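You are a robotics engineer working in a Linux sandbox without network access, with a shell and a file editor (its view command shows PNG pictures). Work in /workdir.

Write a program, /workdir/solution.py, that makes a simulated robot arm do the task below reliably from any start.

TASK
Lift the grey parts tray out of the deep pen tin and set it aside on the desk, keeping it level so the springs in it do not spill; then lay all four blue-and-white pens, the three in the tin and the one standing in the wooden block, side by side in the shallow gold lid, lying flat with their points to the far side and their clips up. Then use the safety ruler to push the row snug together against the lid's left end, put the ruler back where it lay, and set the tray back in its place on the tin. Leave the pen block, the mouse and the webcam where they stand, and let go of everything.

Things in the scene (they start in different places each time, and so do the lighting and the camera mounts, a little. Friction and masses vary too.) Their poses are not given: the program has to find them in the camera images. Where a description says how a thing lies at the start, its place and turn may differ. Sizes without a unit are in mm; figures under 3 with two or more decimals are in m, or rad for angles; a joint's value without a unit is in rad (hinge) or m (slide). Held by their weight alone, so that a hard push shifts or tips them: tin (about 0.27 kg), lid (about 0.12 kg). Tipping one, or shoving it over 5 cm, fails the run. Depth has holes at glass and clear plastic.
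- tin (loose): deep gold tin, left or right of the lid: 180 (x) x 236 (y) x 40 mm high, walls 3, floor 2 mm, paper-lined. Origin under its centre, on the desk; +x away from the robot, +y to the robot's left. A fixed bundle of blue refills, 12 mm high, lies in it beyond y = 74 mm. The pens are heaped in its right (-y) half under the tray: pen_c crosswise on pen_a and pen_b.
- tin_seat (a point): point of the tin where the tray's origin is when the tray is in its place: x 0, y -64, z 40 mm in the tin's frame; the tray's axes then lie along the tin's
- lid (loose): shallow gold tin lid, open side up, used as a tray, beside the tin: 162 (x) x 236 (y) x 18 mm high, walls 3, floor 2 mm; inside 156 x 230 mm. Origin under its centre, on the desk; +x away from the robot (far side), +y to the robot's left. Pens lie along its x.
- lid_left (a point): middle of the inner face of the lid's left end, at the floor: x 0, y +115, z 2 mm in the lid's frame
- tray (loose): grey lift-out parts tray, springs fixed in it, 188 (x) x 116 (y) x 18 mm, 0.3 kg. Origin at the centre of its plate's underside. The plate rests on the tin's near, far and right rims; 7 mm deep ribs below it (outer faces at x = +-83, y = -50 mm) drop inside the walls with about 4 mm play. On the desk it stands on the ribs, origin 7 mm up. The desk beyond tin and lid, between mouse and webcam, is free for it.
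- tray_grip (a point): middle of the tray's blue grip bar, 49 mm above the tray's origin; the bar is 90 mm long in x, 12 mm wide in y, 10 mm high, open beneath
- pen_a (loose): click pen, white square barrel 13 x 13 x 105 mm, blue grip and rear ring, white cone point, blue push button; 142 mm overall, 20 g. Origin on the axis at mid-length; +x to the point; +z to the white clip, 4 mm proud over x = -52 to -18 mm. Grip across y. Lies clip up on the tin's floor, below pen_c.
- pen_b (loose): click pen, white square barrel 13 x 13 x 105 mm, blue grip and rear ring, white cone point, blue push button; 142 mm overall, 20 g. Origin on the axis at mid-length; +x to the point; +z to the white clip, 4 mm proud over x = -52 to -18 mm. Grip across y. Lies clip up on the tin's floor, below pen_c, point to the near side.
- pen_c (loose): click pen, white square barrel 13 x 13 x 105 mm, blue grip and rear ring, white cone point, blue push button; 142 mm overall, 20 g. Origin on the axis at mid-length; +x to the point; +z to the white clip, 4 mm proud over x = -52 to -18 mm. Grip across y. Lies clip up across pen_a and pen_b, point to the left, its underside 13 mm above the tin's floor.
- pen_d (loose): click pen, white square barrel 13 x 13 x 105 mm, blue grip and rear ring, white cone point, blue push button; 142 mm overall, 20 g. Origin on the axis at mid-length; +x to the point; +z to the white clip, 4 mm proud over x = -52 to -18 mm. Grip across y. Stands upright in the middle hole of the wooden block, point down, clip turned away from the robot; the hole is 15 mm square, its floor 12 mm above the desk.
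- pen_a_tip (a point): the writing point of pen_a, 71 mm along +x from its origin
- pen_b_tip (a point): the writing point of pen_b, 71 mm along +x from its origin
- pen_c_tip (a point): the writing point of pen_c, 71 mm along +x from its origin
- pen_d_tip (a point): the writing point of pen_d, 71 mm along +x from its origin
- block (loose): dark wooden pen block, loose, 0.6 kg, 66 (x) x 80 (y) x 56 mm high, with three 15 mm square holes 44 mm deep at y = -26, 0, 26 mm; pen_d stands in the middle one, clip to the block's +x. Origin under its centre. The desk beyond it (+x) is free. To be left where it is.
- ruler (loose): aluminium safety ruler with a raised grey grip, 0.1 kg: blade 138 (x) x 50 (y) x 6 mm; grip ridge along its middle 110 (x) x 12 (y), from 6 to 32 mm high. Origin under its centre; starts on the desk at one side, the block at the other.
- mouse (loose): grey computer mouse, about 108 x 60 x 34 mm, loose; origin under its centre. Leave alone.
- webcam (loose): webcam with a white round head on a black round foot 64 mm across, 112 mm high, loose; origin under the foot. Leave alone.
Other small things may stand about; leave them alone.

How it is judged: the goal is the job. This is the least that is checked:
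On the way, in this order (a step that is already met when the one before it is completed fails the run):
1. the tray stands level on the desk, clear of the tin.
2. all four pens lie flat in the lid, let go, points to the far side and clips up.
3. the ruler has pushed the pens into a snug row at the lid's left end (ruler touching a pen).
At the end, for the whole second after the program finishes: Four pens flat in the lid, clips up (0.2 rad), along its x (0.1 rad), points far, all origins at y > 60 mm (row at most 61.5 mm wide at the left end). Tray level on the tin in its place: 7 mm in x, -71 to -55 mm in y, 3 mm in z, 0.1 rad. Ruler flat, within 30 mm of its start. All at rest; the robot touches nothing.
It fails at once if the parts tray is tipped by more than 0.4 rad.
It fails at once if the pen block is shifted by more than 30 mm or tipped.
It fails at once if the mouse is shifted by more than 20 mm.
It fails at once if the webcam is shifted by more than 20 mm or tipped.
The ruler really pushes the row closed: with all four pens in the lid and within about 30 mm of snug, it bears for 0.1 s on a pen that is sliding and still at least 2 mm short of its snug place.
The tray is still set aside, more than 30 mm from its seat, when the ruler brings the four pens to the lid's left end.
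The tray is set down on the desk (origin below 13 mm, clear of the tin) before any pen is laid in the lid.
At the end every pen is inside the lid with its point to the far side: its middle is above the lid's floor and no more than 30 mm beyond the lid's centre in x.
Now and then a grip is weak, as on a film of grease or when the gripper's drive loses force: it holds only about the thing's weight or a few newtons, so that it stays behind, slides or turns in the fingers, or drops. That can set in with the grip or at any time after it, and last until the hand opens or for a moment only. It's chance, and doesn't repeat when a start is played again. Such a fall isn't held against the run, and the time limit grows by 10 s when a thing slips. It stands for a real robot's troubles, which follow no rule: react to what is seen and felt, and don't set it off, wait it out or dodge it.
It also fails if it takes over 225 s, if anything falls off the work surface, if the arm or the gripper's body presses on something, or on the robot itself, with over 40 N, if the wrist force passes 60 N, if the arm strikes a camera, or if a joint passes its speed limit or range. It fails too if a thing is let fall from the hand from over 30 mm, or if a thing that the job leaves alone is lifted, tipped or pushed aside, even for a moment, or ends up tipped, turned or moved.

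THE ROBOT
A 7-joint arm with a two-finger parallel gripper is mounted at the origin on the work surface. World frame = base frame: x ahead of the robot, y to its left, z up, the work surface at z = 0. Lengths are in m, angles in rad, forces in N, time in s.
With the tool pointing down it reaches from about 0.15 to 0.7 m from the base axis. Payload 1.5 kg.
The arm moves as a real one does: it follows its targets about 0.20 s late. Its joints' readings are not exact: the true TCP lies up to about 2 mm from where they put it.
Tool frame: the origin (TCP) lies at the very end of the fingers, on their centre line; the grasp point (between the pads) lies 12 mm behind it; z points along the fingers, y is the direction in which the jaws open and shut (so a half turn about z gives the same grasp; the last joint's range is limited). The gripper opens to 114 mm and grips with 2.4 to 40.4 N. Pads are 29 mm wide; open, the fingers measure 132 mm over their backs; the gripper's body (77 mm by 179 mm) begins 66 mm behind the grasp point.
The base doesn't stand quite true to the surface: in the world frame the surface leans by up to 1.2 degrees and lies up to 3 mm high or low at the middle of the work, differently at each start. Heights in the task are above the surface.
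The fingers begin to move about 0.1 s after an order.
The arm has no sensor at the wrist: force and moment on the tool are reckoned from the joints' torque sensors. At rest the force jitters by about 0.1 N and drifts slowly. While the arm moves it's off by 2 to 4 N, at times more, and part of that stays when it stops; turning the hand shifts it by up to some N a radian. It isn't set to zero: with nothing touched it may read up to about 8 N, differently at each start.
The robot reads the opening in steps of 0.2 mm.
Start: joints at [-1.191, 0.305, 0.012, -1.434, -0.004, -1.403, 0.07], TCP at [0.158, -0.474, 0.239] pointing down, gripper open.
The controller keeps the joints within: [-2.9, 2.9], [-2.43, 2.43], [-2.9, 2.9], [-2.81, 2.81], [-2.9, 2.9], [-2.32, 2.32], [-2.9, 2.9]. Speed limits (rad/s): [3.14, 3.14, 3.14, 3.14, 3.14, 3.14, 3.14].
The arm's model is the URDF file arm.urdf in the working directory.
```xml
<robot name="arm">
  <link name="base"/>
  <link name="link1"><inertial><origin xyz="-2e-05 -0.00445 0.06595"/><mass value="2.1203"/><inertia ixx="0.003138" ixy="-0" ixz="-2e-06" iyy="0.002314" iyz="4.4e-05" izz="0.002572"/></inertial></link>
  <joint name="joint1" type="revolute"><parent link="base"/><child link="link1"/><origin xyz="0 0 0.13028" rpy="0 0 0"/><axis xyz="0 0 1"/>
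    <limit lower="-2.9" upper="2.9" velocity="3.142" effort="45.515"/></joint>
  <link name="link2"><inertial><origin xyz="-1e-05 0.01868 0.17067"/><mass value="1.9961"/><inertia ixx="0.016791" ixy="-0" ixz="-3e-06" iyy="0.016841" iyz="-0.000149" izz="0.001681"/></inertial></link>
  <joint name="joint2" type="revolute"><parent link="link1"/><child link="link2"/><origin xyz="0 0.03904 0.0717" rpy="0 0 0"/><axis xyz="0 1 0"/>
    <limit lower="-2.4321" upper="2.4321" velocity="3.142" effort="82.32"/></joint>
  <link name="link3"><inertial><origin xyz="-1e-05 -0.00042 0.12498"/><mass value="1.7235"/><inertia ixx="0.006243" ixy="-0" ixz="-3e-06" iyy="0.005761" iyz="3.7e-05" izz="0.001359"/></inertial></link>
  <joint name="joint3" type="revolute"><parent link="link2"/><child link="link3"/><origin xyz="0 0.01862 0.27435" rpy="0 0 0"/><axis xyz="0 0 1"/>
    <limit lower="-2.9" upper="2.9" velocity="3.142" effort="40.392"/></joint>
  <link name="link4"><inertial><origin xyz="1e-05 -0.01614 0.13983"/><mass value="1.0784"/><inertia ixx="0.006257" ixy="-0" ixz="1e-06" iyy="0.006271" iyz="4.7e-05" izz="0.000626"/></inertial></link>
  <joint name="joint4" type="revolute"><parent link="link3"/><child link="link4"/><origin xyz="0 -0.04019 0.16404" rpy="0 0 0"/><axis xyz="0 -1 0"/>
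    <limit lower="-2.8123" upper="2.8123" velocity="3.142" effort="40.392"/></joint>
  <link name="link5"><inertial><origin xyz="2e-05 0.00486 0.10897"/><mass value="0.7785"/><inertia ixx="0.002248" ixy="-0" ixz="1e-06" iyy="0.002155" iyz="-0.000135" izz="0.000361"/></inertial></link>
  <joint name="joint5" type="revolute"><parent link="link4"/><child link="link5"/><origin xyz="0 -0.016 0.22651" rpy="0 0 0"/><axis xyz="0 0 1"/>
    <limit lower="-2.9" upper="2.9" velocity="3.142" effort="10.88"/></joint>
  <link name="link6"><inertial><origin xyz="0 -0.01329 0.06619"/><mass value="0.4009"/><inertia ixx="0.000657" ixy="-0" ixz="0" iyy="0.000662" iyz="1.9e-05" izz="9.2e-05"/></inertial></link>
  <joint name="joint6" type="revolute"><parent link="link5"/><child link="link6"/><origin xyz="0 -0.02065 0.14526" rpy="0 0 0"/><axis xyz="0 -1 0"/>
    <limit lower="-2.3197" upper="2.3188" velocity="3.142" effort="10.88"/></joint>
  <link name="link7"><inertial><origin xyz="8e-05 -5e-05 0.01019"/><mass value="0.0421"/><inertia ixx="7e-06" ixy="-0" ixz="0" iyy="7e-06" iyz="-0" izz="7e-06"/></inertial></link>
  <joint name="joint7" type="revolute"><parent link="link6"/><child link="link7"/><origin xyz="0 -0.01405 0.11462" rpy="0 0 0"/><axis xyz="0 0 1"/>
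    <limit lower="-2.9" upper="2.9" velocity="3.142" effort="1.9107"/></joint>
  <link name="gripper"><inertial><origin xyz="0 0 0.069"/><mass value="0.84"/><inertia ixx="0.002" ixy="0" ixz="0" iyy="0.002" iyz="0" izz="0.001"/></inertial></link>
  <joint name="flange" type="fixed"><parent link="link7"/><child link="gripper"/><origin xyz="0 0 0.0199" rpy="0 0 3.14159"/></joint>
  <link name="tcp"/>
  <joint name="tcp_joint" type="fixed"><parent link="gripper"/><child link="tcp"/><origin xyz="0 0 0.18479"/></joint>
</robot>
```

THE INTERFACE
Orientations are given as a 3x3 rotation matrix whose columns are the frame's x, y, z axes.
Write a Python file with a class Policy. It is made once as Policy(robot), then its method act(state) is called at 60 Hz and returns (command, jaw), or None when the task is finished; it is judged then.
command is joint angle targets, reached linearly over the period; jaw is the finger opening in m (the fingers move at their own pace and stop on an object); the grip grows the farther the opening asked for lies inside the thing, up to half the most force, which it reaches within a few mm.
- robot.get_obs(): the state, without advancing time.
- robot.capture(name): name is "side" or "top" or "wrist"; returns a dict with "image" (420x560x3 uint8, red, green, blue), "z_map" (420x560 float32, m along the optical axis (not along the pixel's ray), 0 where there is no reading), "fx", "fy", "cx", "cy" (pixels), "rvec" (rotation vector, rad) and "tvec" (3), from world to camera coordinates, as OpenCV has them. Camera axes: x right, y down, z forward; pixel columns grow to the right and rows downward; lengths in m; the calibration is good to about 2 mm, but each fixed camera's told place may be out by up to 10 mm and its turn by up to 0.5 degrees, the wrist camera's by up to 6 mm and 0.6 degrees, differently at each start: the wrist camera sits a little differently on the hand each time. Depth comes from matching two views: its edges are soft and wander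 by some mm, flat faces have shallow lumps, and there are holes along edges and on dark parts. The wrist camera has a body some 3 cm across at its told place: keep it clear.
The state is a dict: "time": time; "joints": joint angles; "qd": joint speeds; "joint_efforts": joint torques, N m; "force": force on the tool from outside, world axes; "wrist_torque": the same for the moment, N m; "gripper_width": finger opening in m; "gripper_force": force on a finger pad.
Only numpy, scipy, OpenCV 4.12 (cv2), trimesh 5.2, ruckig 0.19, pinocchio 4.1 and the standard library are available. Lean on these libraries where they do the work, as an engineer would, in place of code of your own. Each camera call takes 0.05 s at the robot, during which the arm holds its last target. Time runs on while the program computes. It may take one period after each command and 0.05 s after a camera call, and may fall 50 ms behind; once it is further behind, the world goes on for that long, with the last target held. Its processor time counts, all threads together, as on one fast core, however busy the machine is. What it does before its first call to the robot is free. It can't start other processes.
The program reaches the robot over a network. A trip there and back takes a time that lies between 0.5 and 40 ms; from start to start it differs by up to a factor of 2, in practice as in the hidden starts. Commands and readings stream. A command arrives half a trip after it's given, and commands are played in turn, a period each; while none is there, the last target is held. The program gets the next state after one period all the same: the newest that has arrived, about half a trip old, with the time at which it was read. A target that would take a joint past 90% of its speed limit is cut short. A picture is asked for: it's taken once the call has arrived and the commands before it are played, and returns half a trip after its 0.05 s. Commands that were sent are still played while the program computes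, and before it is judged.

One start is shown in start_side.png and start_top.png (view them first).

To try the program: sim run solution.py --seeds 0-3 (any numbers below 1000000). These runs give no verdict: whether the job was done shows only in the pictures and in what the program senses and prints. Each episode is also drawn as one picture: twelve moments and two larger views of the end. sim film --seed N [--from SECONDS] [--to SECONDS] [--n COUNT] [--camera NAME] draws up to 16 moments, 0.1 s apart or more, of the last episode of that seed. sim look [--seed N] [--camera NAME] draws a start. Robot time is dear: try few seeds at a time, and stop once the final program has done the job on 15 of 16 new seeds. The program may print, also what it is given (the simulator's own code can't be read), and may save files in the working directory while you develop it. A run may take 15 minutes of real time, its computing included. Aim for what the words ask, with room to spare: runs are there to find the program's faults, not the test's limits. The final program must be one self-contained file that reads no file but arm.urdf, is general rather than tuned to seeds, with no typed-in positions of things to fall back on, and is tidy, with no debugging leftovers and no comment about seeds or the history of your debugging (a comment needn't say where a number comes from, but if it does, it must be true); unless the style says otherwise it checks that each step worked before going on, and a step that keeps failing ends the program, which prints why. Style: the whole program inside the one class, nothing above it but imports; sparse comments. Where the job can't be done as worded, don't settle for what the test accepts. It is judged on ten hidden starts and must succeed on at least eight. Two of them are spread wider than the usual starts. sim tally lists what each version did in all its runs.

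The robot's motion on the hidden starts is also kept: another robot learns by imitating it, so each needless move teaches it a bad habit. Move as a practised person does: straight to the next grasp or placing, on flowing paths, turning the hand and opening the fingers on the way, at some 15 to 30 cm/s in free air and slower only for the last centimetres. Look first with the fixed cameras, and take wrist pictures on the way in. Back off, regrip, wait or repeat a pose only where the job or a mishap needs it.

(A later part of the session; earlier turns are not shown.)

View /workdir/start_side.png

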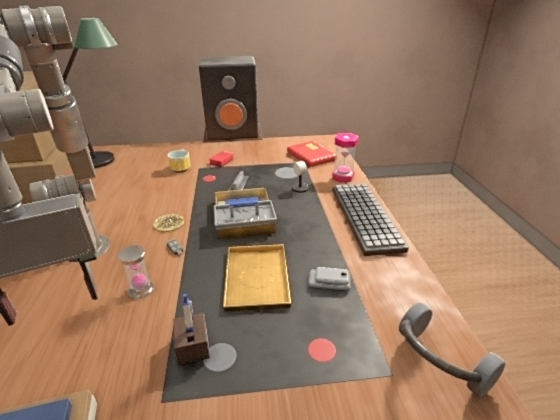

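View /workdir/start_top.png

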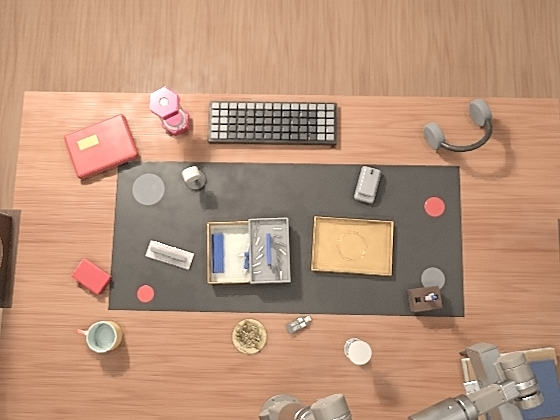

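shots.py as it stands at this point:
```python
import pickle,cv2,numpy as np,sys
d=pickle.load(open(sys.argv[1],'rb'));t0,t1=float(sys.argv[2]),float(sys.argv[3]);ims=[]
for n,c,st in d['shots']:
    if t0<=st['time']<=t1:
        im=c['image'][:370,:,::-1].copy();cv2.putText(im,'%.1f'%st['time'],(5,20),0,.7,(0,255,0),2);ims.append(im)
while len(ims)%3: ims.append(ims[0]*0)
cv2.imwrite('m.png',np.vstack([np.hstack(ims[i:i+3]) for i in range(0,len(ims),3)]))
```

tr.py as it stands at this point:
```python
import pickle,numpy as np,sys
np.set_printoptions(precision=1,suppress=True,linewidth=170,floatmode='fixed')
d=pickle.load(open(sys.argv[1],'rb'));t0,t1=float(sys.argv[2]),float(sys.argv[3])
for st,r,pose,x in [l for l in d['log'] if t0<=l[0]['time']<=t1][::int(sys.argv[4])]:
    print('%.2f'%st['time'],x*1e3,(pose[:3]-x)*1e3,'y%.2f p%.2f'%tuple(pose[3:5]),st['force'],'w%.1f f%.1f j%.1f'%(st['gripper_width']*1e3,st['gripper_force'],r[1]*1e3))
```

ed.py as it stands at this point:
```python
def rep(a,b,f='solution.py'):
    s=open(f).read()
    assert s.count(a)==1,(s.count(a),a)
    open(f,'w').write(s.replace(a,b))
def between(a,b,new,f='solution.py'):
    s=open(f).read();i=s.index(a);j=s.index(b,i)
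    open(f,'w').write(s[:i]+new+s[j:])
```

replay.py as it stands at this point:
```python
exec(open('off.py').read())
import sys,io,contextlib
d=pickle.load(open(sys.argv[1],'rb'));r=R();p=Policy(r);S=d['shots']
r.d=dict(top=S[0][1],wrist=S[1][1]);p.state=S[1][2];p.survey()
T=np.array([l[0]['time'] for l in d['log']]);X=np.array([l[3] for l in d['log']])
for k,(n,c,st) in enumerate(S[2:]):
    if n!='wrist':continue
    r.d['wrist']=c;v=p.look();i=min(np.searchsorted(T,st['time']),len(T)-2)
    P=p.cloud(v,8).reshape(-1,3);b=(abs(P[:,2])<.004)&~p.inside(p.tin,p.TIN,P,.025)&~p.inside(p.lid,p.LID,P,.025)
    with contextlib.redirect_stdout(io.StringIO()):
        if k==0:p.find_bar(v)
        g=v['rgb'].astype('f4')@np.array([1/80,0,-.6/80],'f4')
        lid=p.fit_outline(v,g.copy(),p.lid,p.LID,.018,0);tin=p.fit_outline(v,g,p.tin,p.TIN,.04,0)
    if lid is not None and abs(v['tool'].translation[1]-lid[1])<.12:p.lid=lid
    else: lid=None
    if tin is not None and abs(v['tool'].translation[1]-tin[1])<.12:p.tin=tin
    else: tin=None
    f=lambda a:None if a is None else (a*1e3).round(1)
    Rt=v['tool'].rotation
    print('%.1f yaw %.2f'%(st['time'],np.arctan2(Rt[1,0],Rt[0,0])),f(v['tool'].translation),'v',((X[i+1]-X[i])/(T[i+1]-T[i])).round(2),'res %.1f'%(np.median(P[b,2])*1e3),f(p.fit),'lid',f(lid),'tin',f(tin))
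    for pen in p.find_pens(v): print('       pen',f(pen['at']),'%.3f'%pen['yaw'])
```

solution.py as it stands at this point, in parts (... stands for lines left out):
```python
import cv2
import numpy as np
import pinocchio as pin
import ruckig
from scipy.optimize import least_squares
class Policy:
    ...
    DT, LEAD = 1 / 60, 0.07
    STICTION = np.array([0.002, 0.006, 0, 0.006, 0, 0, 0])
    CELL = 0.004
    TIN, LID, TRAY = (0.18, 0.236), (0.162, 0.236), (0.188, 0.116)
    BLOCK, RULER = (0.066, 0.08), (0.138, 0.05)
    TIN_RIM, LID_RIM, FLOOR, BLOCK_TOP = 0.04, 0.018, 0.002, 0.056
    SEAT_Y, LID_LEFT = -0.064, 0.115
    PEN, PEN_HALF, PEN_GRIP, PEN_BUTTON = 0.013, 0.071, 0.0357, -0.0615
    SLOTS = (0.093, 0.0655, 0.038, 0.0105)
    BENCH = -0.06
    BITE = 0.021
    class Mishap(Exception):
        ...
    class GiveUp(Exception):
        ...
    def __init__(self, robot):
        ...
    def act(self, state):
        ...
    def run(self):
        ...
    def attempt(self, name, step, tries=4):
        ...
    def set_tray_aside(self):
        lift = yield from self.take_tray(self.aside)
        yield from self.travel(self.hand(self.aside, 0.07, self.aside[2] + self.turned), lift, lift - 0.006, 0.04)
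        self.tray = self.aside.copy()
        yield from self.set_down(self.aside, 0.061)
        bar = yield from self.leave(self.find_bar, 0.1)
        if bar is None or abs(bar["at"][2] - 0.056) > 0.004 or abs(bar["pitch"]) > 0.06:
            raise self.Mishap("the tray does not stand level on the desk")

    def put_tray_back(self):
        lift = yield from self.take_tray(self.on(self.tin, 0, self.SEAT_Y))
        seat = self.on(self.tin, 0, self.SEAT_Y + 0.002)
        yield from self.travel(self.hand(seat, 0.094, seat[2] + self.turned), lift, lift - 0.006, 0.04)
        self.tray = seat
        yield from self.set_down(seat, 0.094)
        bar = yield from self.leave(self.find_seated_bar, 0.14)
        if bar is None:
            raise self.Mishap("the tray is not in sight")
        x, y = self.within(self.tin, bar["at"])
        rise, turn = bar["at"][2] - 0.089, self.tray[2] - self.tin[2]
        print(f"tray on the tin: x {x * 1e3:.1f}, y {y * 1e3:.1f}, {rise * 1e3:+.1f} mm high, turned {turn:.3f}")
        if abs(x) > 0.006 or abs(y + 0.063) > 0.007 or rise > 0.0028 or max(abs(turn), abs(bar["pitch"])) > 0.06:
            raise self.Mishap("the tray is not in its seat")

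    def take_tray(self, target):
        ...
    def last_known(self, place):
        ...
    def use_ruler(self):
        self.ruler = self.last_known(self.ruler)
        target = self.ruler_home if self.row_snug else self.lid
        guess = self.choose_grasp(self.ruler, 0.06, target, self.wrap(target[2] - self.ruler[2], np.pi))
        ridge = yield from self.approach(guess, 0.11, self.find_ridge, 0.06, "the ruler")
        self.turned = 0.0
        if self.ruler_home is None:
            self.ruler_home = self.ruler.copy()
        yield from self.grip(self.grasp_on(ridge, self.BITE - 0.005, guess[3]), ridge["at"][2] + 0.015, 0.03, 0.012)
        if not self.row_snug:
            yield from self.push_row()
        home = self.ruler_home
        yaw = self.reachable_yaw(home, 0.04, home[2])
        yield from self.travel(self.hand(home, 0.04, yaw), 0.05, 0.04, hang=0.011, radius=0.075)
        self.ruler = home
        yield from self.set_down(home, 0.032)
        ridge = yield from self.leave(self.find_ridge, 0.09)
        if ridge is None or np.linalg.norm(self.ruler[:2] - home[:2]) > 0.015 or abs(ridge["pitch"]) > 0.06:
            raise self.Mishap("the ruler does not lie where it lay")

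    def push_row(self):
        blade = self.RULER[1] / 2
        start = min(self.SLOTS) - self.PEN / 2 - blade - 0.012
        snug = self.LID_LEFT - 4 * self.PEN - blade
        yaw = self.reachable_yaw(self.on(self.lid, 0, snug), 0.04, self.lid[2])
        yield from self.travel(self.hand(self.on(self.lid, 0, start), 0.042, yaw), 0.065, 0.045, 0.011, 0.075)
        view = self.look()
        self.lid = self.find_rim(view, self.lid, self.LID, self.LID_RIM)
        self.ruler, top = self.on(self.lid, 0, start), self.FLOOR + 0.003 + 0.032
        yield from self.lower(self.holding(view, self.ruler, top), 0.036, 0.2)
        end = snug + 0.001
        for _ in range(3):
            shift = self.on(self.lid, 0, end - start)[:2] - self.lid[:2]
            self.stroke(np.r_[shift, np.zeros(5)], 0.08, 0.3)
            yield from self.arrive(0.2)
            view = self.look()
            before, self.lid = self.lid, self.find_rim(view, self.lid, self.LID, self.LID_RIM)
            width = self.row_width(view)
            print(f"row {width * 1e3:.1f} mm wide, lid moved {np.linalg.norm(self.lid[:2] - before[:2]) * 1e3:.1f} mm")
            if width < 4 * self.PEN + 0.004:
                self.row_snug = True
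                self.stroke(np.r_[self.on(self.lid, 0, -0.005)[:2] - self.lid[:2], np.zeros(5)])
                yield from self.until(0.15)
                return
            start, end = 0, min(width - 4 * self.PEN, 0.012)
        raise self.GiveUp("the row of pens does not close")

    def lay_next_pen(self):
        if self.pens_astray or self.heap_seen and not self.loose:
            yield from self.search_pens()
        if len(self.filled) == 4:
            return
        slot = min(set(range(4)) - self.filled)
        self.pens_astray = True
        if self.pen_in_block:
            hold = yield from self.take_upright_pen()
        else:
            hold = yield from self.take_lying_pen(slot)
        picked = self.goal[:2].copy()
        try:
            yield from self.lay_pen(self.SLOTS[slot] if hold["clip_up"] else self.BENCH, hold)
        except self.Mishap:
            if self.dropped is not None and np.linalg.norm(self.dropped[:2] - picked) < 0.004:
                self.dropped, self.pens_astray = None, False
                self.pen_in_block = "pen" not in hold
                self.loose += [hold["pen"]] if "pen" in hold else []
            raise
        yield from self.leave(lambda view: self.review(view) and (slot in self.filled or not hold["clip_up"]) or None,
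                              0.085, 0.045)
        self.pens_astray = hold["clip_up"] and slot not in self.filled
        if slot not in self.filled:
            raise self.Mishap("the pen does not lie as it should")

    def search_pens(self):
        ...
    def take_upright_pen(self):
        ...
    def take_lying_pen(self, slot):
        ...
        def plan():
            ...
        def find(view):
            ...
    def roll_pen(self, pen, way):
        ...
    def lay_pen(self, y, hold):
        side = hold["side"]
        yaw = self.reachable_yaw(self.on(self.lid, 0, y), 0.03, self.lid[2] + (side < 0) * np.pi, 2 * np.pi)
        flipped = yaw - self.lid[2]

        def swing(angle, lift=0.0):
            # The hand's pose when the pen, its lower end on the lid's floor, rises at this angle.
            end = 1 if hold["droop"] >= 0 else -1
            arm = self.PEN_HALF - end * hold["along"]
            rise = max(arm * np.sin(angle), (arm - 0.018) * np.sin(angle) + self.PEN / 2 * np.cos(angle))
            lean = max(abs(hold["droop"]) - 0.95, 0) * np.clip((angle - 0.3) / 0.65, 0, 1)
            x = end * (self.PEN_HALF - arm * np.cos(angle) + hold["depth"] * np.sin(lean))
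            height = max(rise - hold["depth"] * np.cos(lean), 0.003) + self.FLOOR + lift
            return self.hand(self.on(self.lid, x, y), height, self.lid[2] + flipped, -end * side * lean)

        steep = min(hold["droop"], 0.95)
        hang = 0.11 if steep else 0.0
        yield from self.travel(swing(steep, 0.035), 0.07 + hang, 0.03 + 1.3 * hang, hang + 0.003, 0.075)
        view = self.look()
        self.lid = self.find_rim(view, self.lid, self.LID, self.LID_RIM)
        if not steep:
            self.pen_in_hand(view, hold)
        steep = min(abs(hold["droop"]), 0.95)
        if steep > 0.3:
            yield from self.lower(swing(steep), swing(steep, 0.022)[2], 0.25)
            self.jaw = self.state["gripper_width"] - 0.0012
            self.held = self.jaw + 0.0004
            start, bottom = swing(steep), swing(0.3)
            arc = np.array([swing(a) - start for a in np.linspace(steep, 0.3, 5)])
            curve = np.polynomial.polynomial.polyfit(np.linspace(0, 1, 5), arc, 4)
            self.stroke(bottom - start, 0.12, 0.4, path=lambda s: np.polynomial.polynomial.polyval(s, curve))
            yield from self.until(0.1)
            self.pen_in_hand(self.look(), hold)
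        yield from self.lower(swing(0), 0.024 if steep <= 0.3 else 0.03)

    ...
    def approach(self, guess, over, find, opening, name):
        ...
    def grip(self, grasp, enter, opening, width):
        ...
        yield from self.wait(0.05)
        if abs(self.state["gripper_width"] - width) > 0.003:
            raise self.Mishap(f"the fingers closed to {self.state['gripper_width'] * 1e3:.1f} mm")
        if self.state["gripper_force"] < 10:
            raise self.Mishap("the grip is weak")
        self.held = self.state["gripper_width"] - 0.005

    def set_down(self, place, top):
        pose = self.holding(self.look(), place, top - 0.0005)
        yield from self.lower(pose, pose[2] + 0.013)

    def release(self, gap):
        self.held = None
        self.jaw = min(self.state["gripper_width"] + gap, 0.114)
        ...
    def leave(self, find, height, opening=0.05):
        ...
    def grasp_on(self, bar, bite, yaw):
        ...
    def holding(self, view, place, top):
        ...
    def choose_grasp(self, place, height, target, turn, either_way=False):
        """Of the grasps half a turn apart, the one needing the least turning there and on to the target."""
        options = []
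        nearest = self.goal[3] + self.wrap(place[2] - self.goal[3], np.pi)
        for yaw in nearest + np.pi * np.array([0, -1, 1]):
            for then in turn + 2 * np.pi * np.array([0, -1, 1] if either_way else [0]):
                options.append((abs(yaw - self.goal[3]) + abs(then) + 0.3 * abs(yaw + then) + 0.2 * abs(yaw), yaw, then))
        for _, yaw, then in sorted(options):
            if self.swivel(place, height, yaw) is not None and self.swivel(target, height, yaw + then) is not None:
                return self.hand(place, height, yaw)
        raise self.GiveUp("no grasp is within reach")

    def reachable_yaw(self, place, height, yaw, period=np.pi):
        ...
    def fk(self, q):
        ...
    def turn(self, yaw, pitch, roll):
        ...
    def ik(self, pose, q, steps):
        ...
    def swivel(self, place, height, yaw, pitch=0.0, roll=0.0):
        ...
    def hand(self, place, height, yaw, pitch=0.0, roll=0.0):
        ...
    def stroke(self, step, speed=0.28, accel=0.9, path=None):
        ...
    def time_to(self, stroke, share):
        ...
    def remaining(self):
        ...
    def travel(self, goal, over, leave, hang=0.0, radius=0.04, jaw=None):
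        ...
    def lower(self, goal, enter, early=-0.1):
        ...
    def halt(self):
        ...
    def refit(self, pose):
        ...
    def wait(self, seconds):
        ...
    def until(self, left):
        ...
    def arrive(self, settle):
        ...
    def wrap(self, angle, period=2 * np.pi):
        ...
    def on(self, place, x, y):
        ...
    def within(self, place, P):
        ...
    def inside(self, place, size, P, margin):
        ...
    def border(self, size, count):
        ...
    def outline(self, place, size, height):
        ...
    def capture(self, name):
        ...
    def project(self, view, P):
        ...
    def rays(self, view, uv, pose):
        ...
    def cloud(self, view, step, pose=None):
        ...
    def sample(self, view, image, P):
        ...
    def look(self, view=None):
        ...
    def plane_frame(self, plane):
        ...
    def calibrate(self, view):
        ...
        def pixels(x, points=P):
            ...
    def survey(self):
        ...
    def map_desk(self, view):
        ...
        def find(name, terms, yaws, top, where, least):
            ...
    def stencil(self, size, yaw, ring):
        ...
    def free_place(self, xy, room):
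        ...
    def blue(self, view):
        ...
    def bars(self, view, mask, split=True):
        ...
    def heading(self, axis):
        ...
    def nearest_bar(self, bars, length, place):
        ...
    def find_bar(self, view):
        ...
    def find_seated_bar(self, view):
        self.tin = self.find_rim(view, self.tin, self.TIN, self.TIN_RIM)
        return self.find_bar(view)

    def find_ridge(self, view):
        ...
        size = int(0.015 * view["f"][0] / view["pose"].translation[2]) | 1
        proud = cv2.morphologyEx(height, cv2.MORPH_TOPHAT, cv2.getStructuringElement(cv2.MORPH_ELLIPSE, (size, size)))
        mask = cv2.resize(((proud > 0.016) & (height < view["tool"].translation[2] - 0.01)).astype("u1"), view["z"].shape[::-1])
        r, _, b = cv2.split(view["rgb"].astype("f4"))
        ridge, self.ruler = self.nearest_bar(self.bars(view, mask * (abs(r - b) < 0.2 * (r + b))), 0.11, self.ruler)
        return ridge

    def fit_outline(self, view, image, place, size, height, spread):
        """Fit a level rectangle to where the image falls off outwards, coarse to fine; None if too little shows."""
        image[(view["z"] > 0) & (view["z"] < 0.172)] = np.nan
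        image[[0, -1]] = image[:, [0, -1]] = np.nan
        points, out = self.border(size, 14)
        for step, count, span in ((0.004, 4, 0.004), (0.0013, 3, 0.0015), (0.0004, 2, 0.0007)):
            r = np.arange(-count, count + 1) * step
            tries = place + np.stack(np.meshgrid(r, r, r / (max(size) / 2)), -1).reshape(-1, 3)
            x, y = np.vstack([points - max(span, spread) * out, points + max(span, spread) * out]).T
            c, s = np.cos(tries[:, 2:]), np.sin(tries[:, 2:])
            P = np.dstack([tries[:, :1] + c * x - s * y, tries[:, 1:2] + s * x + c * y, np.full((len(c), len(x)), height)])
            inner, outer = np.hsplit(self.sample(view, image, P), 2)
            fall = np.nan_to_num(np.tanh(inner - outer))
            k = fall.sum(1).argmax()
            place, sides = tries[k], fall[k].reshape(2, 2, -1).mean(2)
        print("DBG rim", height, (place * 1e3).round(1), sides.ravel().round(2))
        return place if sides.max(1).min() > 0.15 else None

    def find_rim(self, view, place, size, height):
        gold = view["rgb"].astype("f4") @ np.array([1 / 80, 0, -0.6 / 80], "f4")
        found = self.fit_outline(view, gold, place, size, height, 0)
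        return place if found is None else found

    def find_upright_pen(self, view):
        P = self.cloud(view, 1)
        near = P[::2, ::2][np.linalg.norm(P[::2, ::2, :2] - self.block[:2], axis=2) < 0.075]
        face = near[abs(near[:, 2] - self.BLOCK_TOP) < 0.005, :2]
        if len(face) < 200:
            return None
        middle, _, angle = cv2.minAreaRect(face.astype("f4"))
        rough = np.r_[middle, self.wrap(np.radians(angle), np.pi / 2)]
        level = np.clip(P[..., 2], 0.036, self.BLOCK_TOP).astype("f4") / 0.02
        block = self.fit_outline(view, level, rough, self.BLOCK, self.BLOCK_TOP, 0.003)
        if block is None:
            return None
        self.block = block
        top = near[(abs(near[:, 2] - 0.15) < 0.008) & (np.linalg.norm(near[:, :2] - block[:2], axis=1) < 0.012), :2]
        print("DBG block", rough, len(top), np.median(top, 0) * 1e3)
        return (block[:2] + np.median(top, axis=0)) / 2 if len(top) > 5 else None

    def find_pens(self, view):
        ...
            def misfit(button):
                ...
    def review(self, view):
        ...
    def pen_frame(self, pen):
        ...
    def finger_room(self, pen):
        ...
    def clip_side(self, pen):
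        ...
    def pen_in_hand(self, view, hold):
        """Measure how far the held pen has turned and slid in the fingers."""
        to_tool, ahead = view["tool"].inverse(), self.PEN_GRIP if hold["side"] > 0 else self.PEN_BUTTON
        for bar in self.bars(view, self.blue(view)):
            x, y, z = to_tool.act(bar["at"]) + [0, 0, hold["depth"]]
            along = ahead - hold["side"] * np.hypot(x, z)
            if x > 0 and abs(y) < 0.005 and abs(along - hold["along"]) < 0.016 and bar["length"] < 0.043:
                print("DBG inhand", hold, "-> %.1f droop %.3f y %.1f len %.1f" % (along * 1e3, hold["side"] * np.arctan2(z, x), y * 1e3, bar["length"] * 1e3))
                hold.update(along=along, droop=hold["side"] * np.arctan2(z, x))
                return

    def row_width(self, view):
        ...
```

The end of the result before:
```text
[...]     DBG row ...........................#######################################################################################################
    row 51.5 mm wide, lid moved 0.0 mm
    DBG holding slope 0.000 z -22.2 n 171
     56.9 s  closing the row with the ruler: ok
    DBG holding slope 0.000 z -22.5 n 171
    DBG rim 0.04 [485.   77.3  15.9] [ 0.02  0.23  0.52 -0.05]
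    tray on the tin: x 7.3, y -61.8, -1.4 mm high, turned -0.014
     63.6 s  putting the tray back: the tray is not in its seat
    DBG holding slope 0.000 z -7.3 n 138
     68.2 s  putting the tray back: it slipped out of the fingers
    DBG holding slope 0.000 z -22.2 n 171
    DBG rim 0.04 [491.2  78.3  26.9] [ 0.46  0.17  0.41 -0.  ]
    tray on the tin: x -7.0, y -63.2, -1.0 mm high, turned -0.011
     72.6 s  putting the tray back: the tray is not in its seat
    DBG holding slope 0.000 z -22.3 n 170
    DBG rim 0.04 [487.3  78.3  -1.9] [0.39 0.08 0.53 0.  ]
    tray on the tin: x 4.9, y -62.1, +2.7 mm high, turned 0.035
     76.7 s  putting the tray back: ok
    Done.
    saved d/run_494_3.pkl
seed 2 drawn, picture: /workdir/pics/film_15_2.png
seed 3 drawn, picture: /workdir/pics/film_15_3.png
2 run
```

```bash
cd /workdir; sed -i 's/print("DBG inhand", hold, /print("DBG inhand", hold["along"], /' solution.py; python3 shots.py d/run_494_3.pkl 43 80; python3 tr.py d/run_494_3.pkl 64.5 68.5 8;  python3 tr.py d/run_494_3.pkl 74 76.8 8; python3 tr.py d/run_494_3.pkl 20.3 21.5 5
```

View /workdir/m.png

```text
64.50 [492.0  15.8 157.5] [-0.3 -0.1  7.3] y3.02 p0.00 [ 0.8 -2.0  1.1] w51.4 f0.0 j50.0
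64.63 [492.2  15.5 163.6] [-0.5  0.2  1.4] y2.83 p0.00 [ 1.7 -1.0  0.7] w50.1 f0.0 j50.0
64.77 [492.1  15.3 164.9] [-0.2  0.3  0.1] y2.59 p0.00 [-0.5 -2.1  0.5] w50.1 f0.0 j50.0
64.90 [491.9  15.2 165.2] [ 0.1  0.5 -0.2] y2.36 p0.00 [ 0.6 -1.4  0.5] w50.1 f0.0 j50.0
65.03 [491.8  15.0 165.8] [ 0.3  0.6 -0.8] y2.13 p0.00 [-0.1 -1.6 -0.7] w50.1 f0.0 j50.0
65.17 [492.0  15.0 166.6] [ 0.3  0.7 -1.6] y1.89 p0.00 [-0.2 -2.1 -0.7] w50.1 f0.0 j50.0
65.30 [492.2  15.0 167.4] [ 0.2  0.7 -2.4] y1.66 p0.00 [-0.5  0.7 -0.8] w50.1 f0.0 j50.0
65.43 [492.4  15.0 167.9] [ 0.1  0.7 -2.9] y1.43 p0.00 [-0.6 -1.2 -1.7] w50.1 f0.0 j50.0
65.57 [492.5  15.0 168.1] [ 0.1  0.7 -3.1] y1.19 p0.00 [-0.0 -1.0  0.2] w50.1 f0.0 j50.0
65.70 [492.7  15.0 168.2] [ 0.1  0.7 -3.2] y0.96 p0.00 [ 0.1 -0.9 -0.6] w50.1 f0.0 j50.0
65.83 [492.8  15.0 168.3] [ 0.1  0.7 -3.3] y0.73 p0.00 [-0.1 -0.4 -0.1] w50.1 f0.0 j50.0
65.97 [493.0  15.9 168.4] [-0.0 -0.2 -3.4] y0.49 p0.00 [-0.3 -0.8 -0.4] w50.1 f0.0 j50.0
66.10 [493.8  17.3 168.4] [-0.7 -1.6 -4.8] y0.27 p0.00 [-0.8 -0.9 -2.0] w50.1 f0.0 j50.0
66.23 [494.1  17.6 167.0] [ -0.9  -1.9 -12.1] y0.09 p0.00 [-1.0 -0.3  0.6] w50.1 f0.0 j50.0
66.44 [497.0  18.2 153.8] [ -3.8  -2.5 -14.4] y0.01 p0.00 [1.2 0.6 1.2] w50.1 f0.0 j34.0
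66.58 [495.7  18.0 143.4] [ -5.0  -2.4 -21.6] y0.01 p0.00 [0.2 0.0 1.0] w48.2 f0.0 j34.0
66.71 [493.9  17.0 127.3] [ -4.7  -1.5 -23.2] y0.01 p0.00 [-2.1  0.2  0.7] w36.3 f0.0 j34.0
66.84 [490.5  16.7 110.5] [ -1.3  -1.2 -21.2] y0.01 p0.00 [-1.0  0.1 -0.0] w34.1 f0.0 j34.0
66.97 [490.9  16.4  94.8] [ -1.8  -1.0 -17.5] y0.01 p0.00 [ 0.7 -0.0  1.1] w34.1 f0.0 j34.0
67.11 [490.4  16.0  81.4] [-1.2 -0.5 -9.2] y0.01 p0.00 [ 0.7  0.2 -1.0] w34.1 f0.0 j34.0
67.24 [489.6  15.8  74.4] [-0.4 -0.3 -2.6] y0.01 p0.00 [0.8 0.4 0.5] w34.1 f0.0 j0.0
67.38 [489.5  15.7  72.5] [-0.3 -0.2 -0.7] y0.01 p0.00 [ 0.2 -0.1  1.1] w31.0 f0.0 j0.0
67.51 [489.4  15.6  72.1] [-0.2 -0.1 -0.3] y0.01 p0.00 [-0.4 -0.2  0.2] w17.2 f0.0 j0.0
67.64 [489.4  15.6  72.0] [-0.2 -0.2 -0.1] y0.01 p0.00 [-0.5  0.0  1.0] w11.9 f20.2 j0.0
67.78 [489.4  15.7  72.0] [-0.2 -0.2  4.3] y0.01 p0.00 [-0.5  0.0  1.0] w11.9 f20.2 j0.0
67.91 [487.1  15.5  73.5] [ 2.1 -0.1 14.7] y0.01 p0.00 [ 0.1  0.4 -2.8] w11.9 f20.2 j0.0
68.04 [487.2  15.5  84.6] [ 1.2 -0.1 12.2] y0.01 p0.00 [-0.0  1.4 -2.6] w11.9 f20.2 j0.0
68.25 [490.3  15.5  98.2] [-4.1 -0.1 -3.3] y0.02 p0.00 [ 0.8 -0.1  0.7] w2.1 f0.0 j0.0
68.38 [488.8  15.3  97.2] [-2.7  0.0 -4.6] y0.02 p0.00 [-0.3  0.5 -0.1] w0.5 f0.0 j0.0
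74.01 [487.0  15.2 100.7] [ -1.0  -0.2 -22.1] y0.02 p0.00 [-0.6  0.2 -0.6] w34.1 f0.0 j34.0
74.14 [487.2  15.1  84.7] [ -1.2  -0.1 -12.2] y0.02 p0.00 [-0.3 -0.1  0.1] w34.1 f0.0 j34.0
74.28 [486.5  15.0  76.0] [-0.5 -0.0 -4.1] y0.02 p0.00 [ 1.7 -0.3  0.3] w34.1 f0.0 j0.0
74.41 [486.3  15.1  73.1] [-0.3 -0.1 -1.3] y0.02 p0.00 [ 0.9 -1.2  1.2] w32.2 f0.0 j0.0
74.54 [486.2  15.1  72.3] [-0.2 -0.1 -0.4] y0.02 p0.00 [ 0.2 -0.7  1.3] w19.1 f0.0 j0.0
74.67 [486.1  15.0  72.1] [-0.1  0.0 -0.2] y0.02 p0.00 [ 0.2 -0.5  2.0] w11.9 f20.2 j0.0
74.81 [486.0  15.0  72.1] [-0.0 -0.0  3.3] y0.02 p0.00 [ 0.3 -0.6  2.2] w11.9 f20.2 j0.0
74.94 [484.6  15.2  72.8] [ 1.4 -0.2 13.9] y0.02 p0.00 [ 1.1 -1.7 -4.1] w11.9 f20.2 j0.0
75.08 [484.2  15.1  82.7] [ 2.5  0.0 14.6] y0.02 p0.00 [ 0.2 -1.0 -3.2] w11.9 f20.2 j0.0
75.29 [488.8  15.9  97.2] [2.2 0.1 0.3] y0.02 p0.00 [ 1.0 -0.5 -3.3] w11.9 f20.2 j0.0
75.42 [492.3  16.0  98.4] [ 0.6  0.3 -6.7] y0.03 p0.00 [-0.1  0.4 -2.0] w11.9 f20.2 j0.0
75.56 [493.0  16.0  93.8] [ -0.1   0.3 -10.1] y0.03 p0.00 [-0.6 -0.4 -3.5] w11.9 f20.2 j0.0
75.69 [493.7  16.1  85.5] [ -0.8   0.3 -10.3] y0.03 p0.00 [-0.6  1.4 -2.0] w11.9 f20.2 j0.0
75.83 [492.5  15.8  77.3] [ 0.4  0.6 -5.8] y0.03 p0.00 [-0.9 -1.5  1.7] w11.9 f20.2 j0.0
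75.96 [492.4  15.5  75.5] [0.5 0.8 0.1] y0.03 p0.00 [-4.6 -1.5 11.9] w11.9 f20.2 j17.9
76.09 [494.7  16.2  73.2] [-1.8  0.2  2.6] y0.03 p0.00 [-0.5  0.1  1.3] w16.3 f0.0 j17.9
76.22 [492.2  15.6  72.9] [0.7 0.8 8.7] y0.03 p0.00 [1.5 1.3 0.2] w17.7 f0.0 j17.9
76.36 [491.8  15.8  77.2] [ 1.1  0.6 22.0] y0.03 p0.00 [ 1.2  1.0 -0.8] w17.9 f0.0 j50.0
76.49 [492.9  15.9  94.1] [ 0.0  0.5 26.8] y0.03 p0.00 [-0.8  0.1  0.2] w18.7 f0.0 j50.0
76.62 [493.8  16.1 114.6] [-0.9  0.2 21.6] y0.03 p0.00 [ 0.4 -0.1  0.1] w31.0 f0.0 j50.0
20.30 [494.5  38.4  39.1] [  0.8   1.9 -15.6] y1.75 p0.00 [-1.5  0.3  0.1] w26.0 f0.0 j26.0
20.38 [494.7  38.8  31.4] [  0.6   1.5 -12.2] y1.75 p0.00 [ 0.1 -1.0  0.0] w26.0 f0.0 j26.0
20.47 [494.6  39.0  24.7] [ 0.7  1.3 -7.2] y1.75 p0.00 [-0.2 -1.0 -1.4] w26.0 f0.0 j26.0
20.55 [494.6  39.3  20.5] [ 0.7  1.0 -3.3] y1.75 p0.00 [ 0.3 -1.4  0.4] w26.0 f0.0 j0.0
20.63 [494.8  39.6  18.6] [ 0.5  0.7 -1.3] y1.75 p0.00 [ 0.4 -1.3  0.1] w26.0 f0.0 j0.0
20.72 [495.0  39.8  17.9] [ 0.3  0.5 -0.6] y1.75 p0.00 [-0.4 -1.2  0.9] w22.9 f0.0 j0.0
20.80 [495.3  39.9  17.6] [ 0.0  0.3 -0.3] y1.75 p0.00 [-0.3 -1.3  0.3] w14.6 f0.0 j0.0
20.88 [495.5  40.0  17.6] [-0.1  0.3 -0.3] y1.75 p0.00 [-0.4 -1.2  1.1] w12.9 f20.2 j0.0
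20.97 [495.5  40.0  17.6] [-0.1  0.3  0.5] y1.75 p0.00 [-0.4 -1.3  1.4] w12.9 f20.2 j0.0
21.05 [495.5  40.0  17.5] [-0.1  0.3  4.3] y1.75 p0.00 [-0.2 -1.3  0.8] w12.9 f4.8 j0.0
21.13 [494.9  40.1  17.7] [ 0.5 -0.3 12.8] y1.75 p0.00 [-0.2 -1.2 -0.3] w13.1 f1.3 j0.0
21.22 [492.7  39.9  22.3] [ 2.7 -2.8 19.8] y1.72 p0.00 [-1.0 -1.2 -0.1] w13.1 f1.3 j0.0
21.30 [493.7  39.9  31.6] [ 1.7 -9.3 22.4] y1.67 p0.00 [ 0.8 -0.4  0.8] w9.1 f0.0 j0.0
21.38 [496.4  36.9  43.3] [ -0.9 -14.8  18.7] y1.59 p0.00 [-0.1 -1.7 -0.9] w1.5 f0.0 j0.0
21.47 [497.5  30.4  53.9] [ -2.0 -14.5  11.5] y1.54 p0.00 [-1.5  0.4  0.3] w0.5 f0.0 j0.0
```

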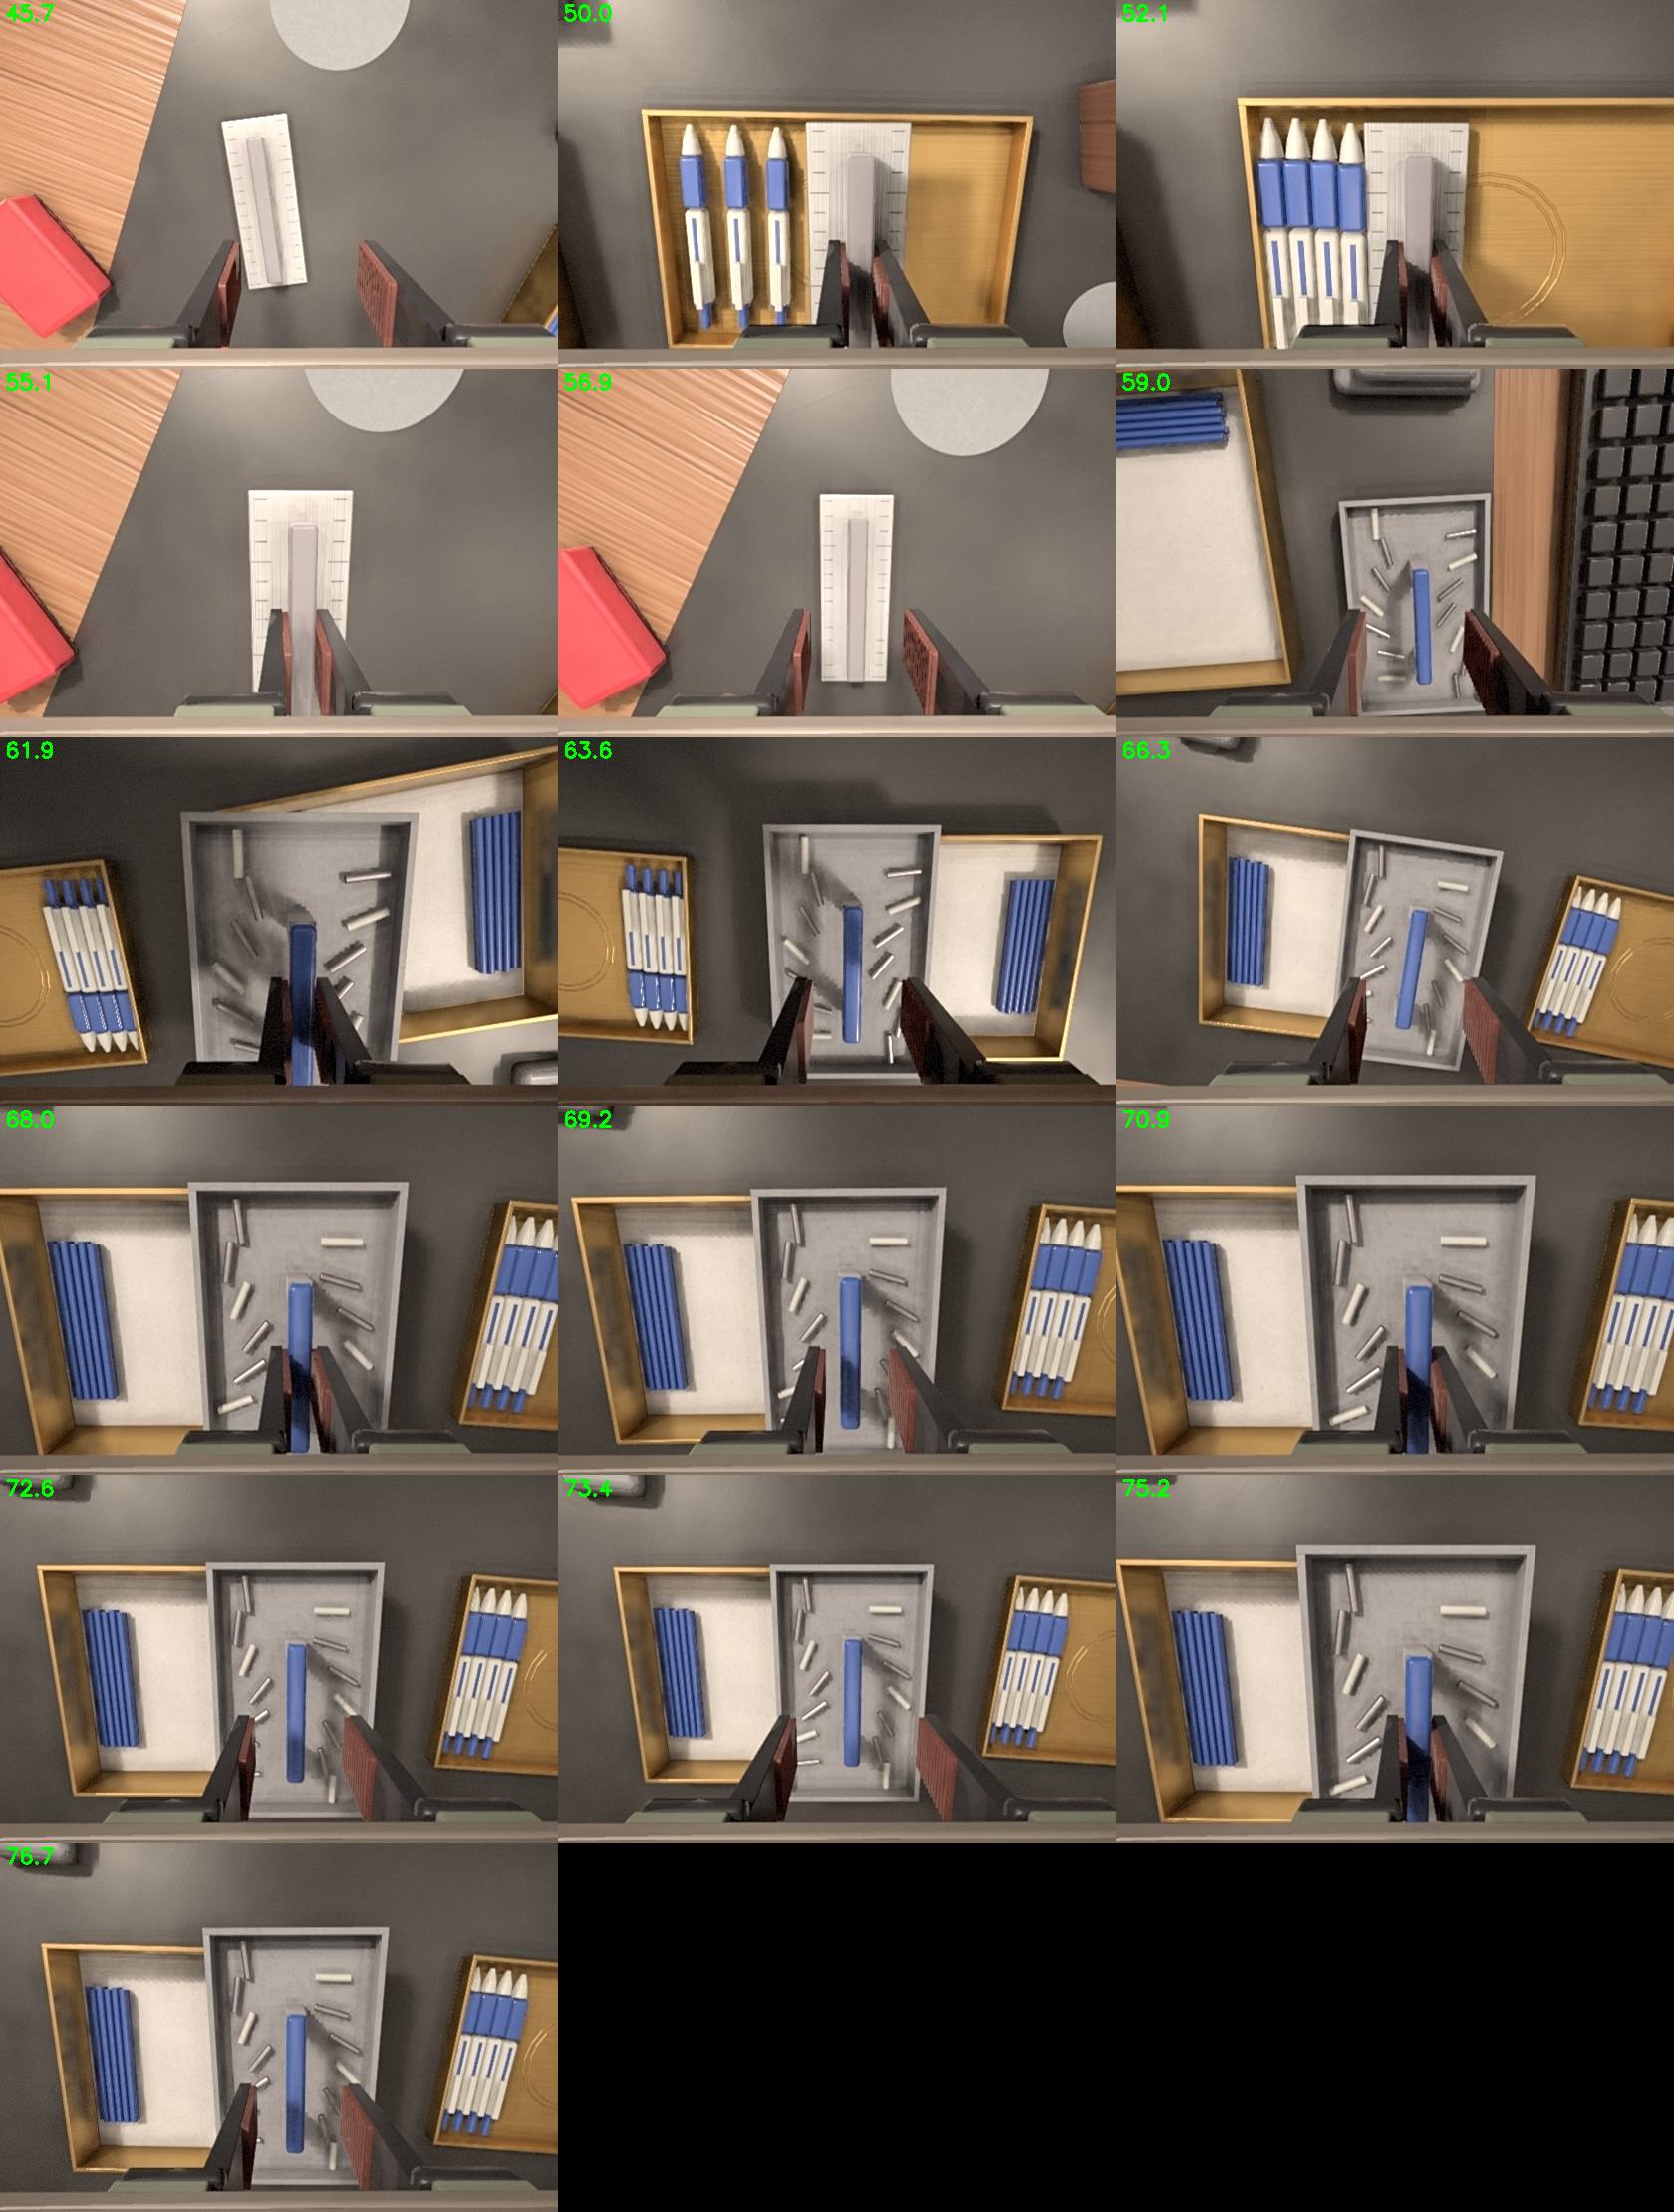

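```bash
cd /workdir; python3 - <<'E'
from ed import *
rep('def fit_outline(self, view, image, place, size, height, spread):','def fit_outline(self, view, image, place, size, height, spread=0.0, beyond=-1.0):')
rep('''        image[(view["z"] > 0) & (view["z"] < 0.172)] = np.nan
''','''        hidden = cv2.dilate((self.cloud(view, 2)[..., 2] > height + 0.008).astype("u1"), np.ones((3, 3)))
        image[cv2.resize(hidden, image.shape[::-1], interpolation=cv2.INTER_NEAREST) > 0] = np.nan
''')
rep('fall = np.nan_to_num(np.tanh(inner - outer))','fall = np.nan_to_num(np.tanh(inner - outer)) * (points[:, 1] > beyond)')
rep('return place if sides.max(1).min() > 0.15 else None','return place if sides.max(1).min() > 0.12 else None')
rep('def find_rim(self, view, place, size, height):','def find_rim(self, view, place, size, height, beyond=-1.0):')
rep('place, size, height, 0)','place, size, height, beyond=beyond)')
rep('''        self.tin = self.find_rim(view, self.tin, self.TIN, self.TIN_RIM)
        return self.find_bar''','''        self.tin = self.find_rim(view, self.tin, self.TIN, self.TIN_RIM, beyond=0.01)
        return self.find_bar''')
rep('''        self.tray = seat
        yield from self.set_down(seat, 0.094)
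''','''        view = self.look()
        self.tin = self.find_rim(view, self.tin, self.TIN, self.TIN_RIM, beyond=0.01)
        self.tray = self.on(self.tin, 0, self.SEAT_Y + 0.002)
        yield from self.set_down(view, self.tray, 0.094)
''')
rep('self.set_down(self.aside','self.set_down(self.look(), self.aside')
rep('self.set_down(home','self.set_down(self.look(), home')
rep('''    def set_down(self, place, top):
        pose = self.holding(self.look(), place''','''    def set_down(self, view, place, top):
        pose = self.holding(view, place''')
rep('bar["at"][2] - 0.089,','bar["at"][2] - 0.088,')
rep('rise > 0.0028 or max(abs(turn), abs(bar["pitch"])) > 0.06','rise > 0.0023 or abs(turn) > 0.06 or abs(bar["pitch"]) > 0.028')
rep('0.03 + 1.3 * hang','0.048 + 1.15 * hang')
rep('- picked) < 0.004','- picked) < 0.02')
rep('''                options.append((abs(yaw - self.goal[3]) + abs(then) + 0.3 * abs(yaw + then) + 0.2 * abs(yaw), yaw, then))
''','''                strained = sum(abs(a - np.arctan2(p[1], p[0])) > 2.78 for a, p in ((yaw, place), (yaw + then, target)))
                options.append((abs(yaw - self.goal[3]) + abs(then) + 0.25 * abs(yaw + then) + 1.5 * strained, yaw, then))
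''')
rep('''        level = np.clip(P[..., 2], 0.036''','''        level = np.clip(P[..., 2], 0.036''')
rep('''p.fit_outline(v,g.copy(),p.lid,p.LID,.018,0);tin=p.fit_outline(v,g,p.tin,p.TIN,.04,0)''','''p.fit_outline(v,g.copy(),p.lid,p.LID,.018,0);tin=p.fit_outline(v,g,p.tin,p.TIN,.04,0,.01 if st['time']>float(sys.argv[2]) else -1)''','replay.py')
E
python3 replay.py d/run_494_3.pkl 57| grep -v '  pen' | cut -c1-40,95-200;  python3 replay.py d/run_506_-157.pkl 54| grep -v '  pen' | cut -c1-40,95-200
```

```text
2.8 yaw -0.05 [478.9 -12.3 214.3] v [ 0.] lid None tin [490.9  79.   18.4]
5.5 yaw -1.42 [675.2  11.4  98.3] v [ 0.] lid None tin [490.9  77.6  19.2]
7.3 yaw -1.57 [693.9  10.4  90.8] v [-0.] lid None tin [491.5  78.   14.2]
9.5 yaw 0.03 [ 559.6 -425.2  200.2] v [-3.1] lid None tin None
12.8 yaw -0.05 [ 508.5 -169.4  175.2] v   6.1] lid [ 492.8 -233.8  -64.7] tin None
15.4 yaw -0.07 [ 460.9 -140.3   33.5] v  5.7] lid [ 491.5 -233.8  -69.8] tin None
17.4 yaw -0.07 [ 453.6 -138.8   71.9] v  5.5] lid [ 491.5 -235.9  -54.6] tin None
18.6 yaw -0.17 [488.1 -14.7 104.2] v [ 01] lid None tin [491.1  77.6  13.3]
23.6 yaw -0.06 [456.8  32.9 151.6] v [-0.8] lid None tin [491.1  78.   16.7]
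25.1 yaw 1.59 [489.4  38.9 132.9] v [ 0.] lid None tin [491.9  73.2  19.2]
27.9 yaw 0.09 [ 498.5 -149.6   69.2] v [3.9] lid [ 490.7 -236.3  -58.8] tin None
29.7 yaw -0.06 [ 495.5 -171.5   72.7] v  3.6] lid [ 490.8 -235.9  -50.3] tin None
31.2 yaw -0.09 [496.   56.3 105.6] v [-0.3] lid None tin [491.   77.2  15.9]
34.1 yaw -0.06 [ 483.  -174.8   68.4] v  3. ] lid [ 490.8 -235.9  -58.8] tin None
35.9 yaw -0.06 [ 483.  -197.6   72.7] v  2.8] lid [ 490.4 -235.9  -59.7] tin None
37.3 yaw -0.17 [493.5 -16.3 105.8] v [ 07] lid None tin [490.7  77.6  10.8]
41.0 yaw -3.04 [ 484.  -209.1   68.2] v  2. ] lid [ 492.7 -236.7  -56.3] tin None
42.8 yaw 3.08 [ 483.  -226.    72.8] v [] lid [ 492.3 -236.7  -57.1] tin None
45.7 yaw 0.37 [506.6 400.5 107.6] v [-0.] lid None tin None
50.0 yaw -0.04 [ 493.  -246.2   67.6] v   2.7] lid [ 490.2 -235.8  -60.5] tin None
52.1 yaw -0.06 [ 492.6 -197.6   14.8] v lid [ 490.7 -235.2  -60.5] tin None
55.1 yaw 0.49 [505.2 401.8  65.3] v [-0.] lid None tin None
56.9 yaw 0.51 [506.7 423.2  77.8] v [-0.id None tin None
59.0 yaw 1.52 [681.8  33.  129.6] v [ 0. ] lid None tin None
61.9 yaw 2.98 [512.1   8.  103.1] v [-0.7] lid None tin [493.9  68.8  36.2]
63.6 yaw -3.13 [492.4  16.3 129.8] v [-0.9] lid None tin [492.5  77.4  16.7]
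66.3 yaw 0.15 [495.   17.8 161.2] v [ 0.2] lid None tin [490.7  77.9  16.7]
68.0 yaw 0.02 [487.8  15.6  87. ] v [0.0id None tin [490.7  78.7  15.9]
69.2 yaw 0.01 [488.1  14.1 109.6] v [ 0.1] lid None tin [490.8  78.3  16.7]
70.9 yaw 0.02 [486.5  16.6  83.9] v [0.0id None tin [489.   77.5   0.6]
72.6 yaw 0.02 [487.   15.4 128.8] v [-0. ] lid None tin [489.6  78.5   9.1]
73.4 yaw 0.02 [486.1  15.4 149.6] v [0.0lid None tin [489.7  78.1   9.9]
75.2 yaw 0.02 [486.7  15.5  94. ] v [0.0id None tin [487.9  78.2  -1.1]
76.7 yaw 0.03 [493.9  16.3 128.3] v [-0.6] lid None tin [487.6  78.2   4. ]
2.4 yaw -0.14 [ 487.1 -170.2  213.5] v [lid None tin [496.5 -93.8 -73.8]
5.2 yaw -1.42 [ 679.3 -104.6   99. ] v [lid None tin [497.1 -95.5 -85.7]
6.9 yaw -1.57 [698.7 -96.7  89.9] v [ 0. None tin None
9.3 yaw -0.18 [575.5 399.6 201.3] v [-0.d None tin None
12.2 yaw -0.09 [536.3 325.4 183.4] v [-0id [520.1 219.4 -83.4] tin None
14.9 yaw -0.08 [489.6 315.3  31.7] v [-0d [517.9 223.4 -87.6] tin None
16.9 yaw -0.08 [483.1 317.   71.7] v [-0d [518.3 221.7 -80. ] tin None
19.1 yaw 1.42 [ 491.5 -126.5  105.2] v [lid None tin [496.2 -97.3 -78.9]
22.3 yaw -0.01 [524.3 262.5  67.5] v [ 0d [517.5 222.1 -79.2] tin None
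24.1 yaw -0.07 [523.7 288.3  72.9] v [-0d [517.9 221.6 -74.9] tin None
26.1 yaw -0.14 [502.2 -82.  105.9] v [-0id None tin [495.8 -95.9 -75.5]
29.7 yaw 2.90 [510.8 242.5  69.2] v [ 0. [519.3 221.1 -70.7] tin None
31.5 yaw 3.07 [510.8 260.7  73.8] v [-0. [519.3 219.  -74.9] tin None
33.7 yaw 0.30 [ 493.1 -150.7  106.3] v [ lid None tin [495.8 -95.9 -79.8]
37.1 yaw -0.06 [519.4 206.8  70. ] v [ 0d [517.2 222.1 -78.3] tin None
38.9 yaw -0.07 [518.7 233.9  72.8] v [-0d [517.2 220.  -78.3] tin None
41.6 yaw -0.13 [ 450.5 -349.1  106.5] v ] lid None tin None
45.5 yaw -0.08 [512.6 167.9  66.7] v [ 0d [517.2 222.1 -74.9] tin None
47.6 yaw -0.08 [520.  261.2  14.6] v [ 0.2 223.5 -78.3] tin None
50.6 yaw -0.10 [ 451.2 -354.7   65.4] v  lid None tin None
52.4 yaw -0.10 [ 450.8 -376.1   78.4] v  lid None tin None
54.3 yaw -1.48 [ 682.4 -116.   128.6] v  lid None tin None
57.1 yaw -0.23 [ 513.7 -151.7  102.9] v ] lid None tin [495.8 -94.9 -73. ]
58.8 yaw -0.08 [ 491.9 -158.1  129. ] v ] lid None tin [495.9 -94.3 -75.5]
```

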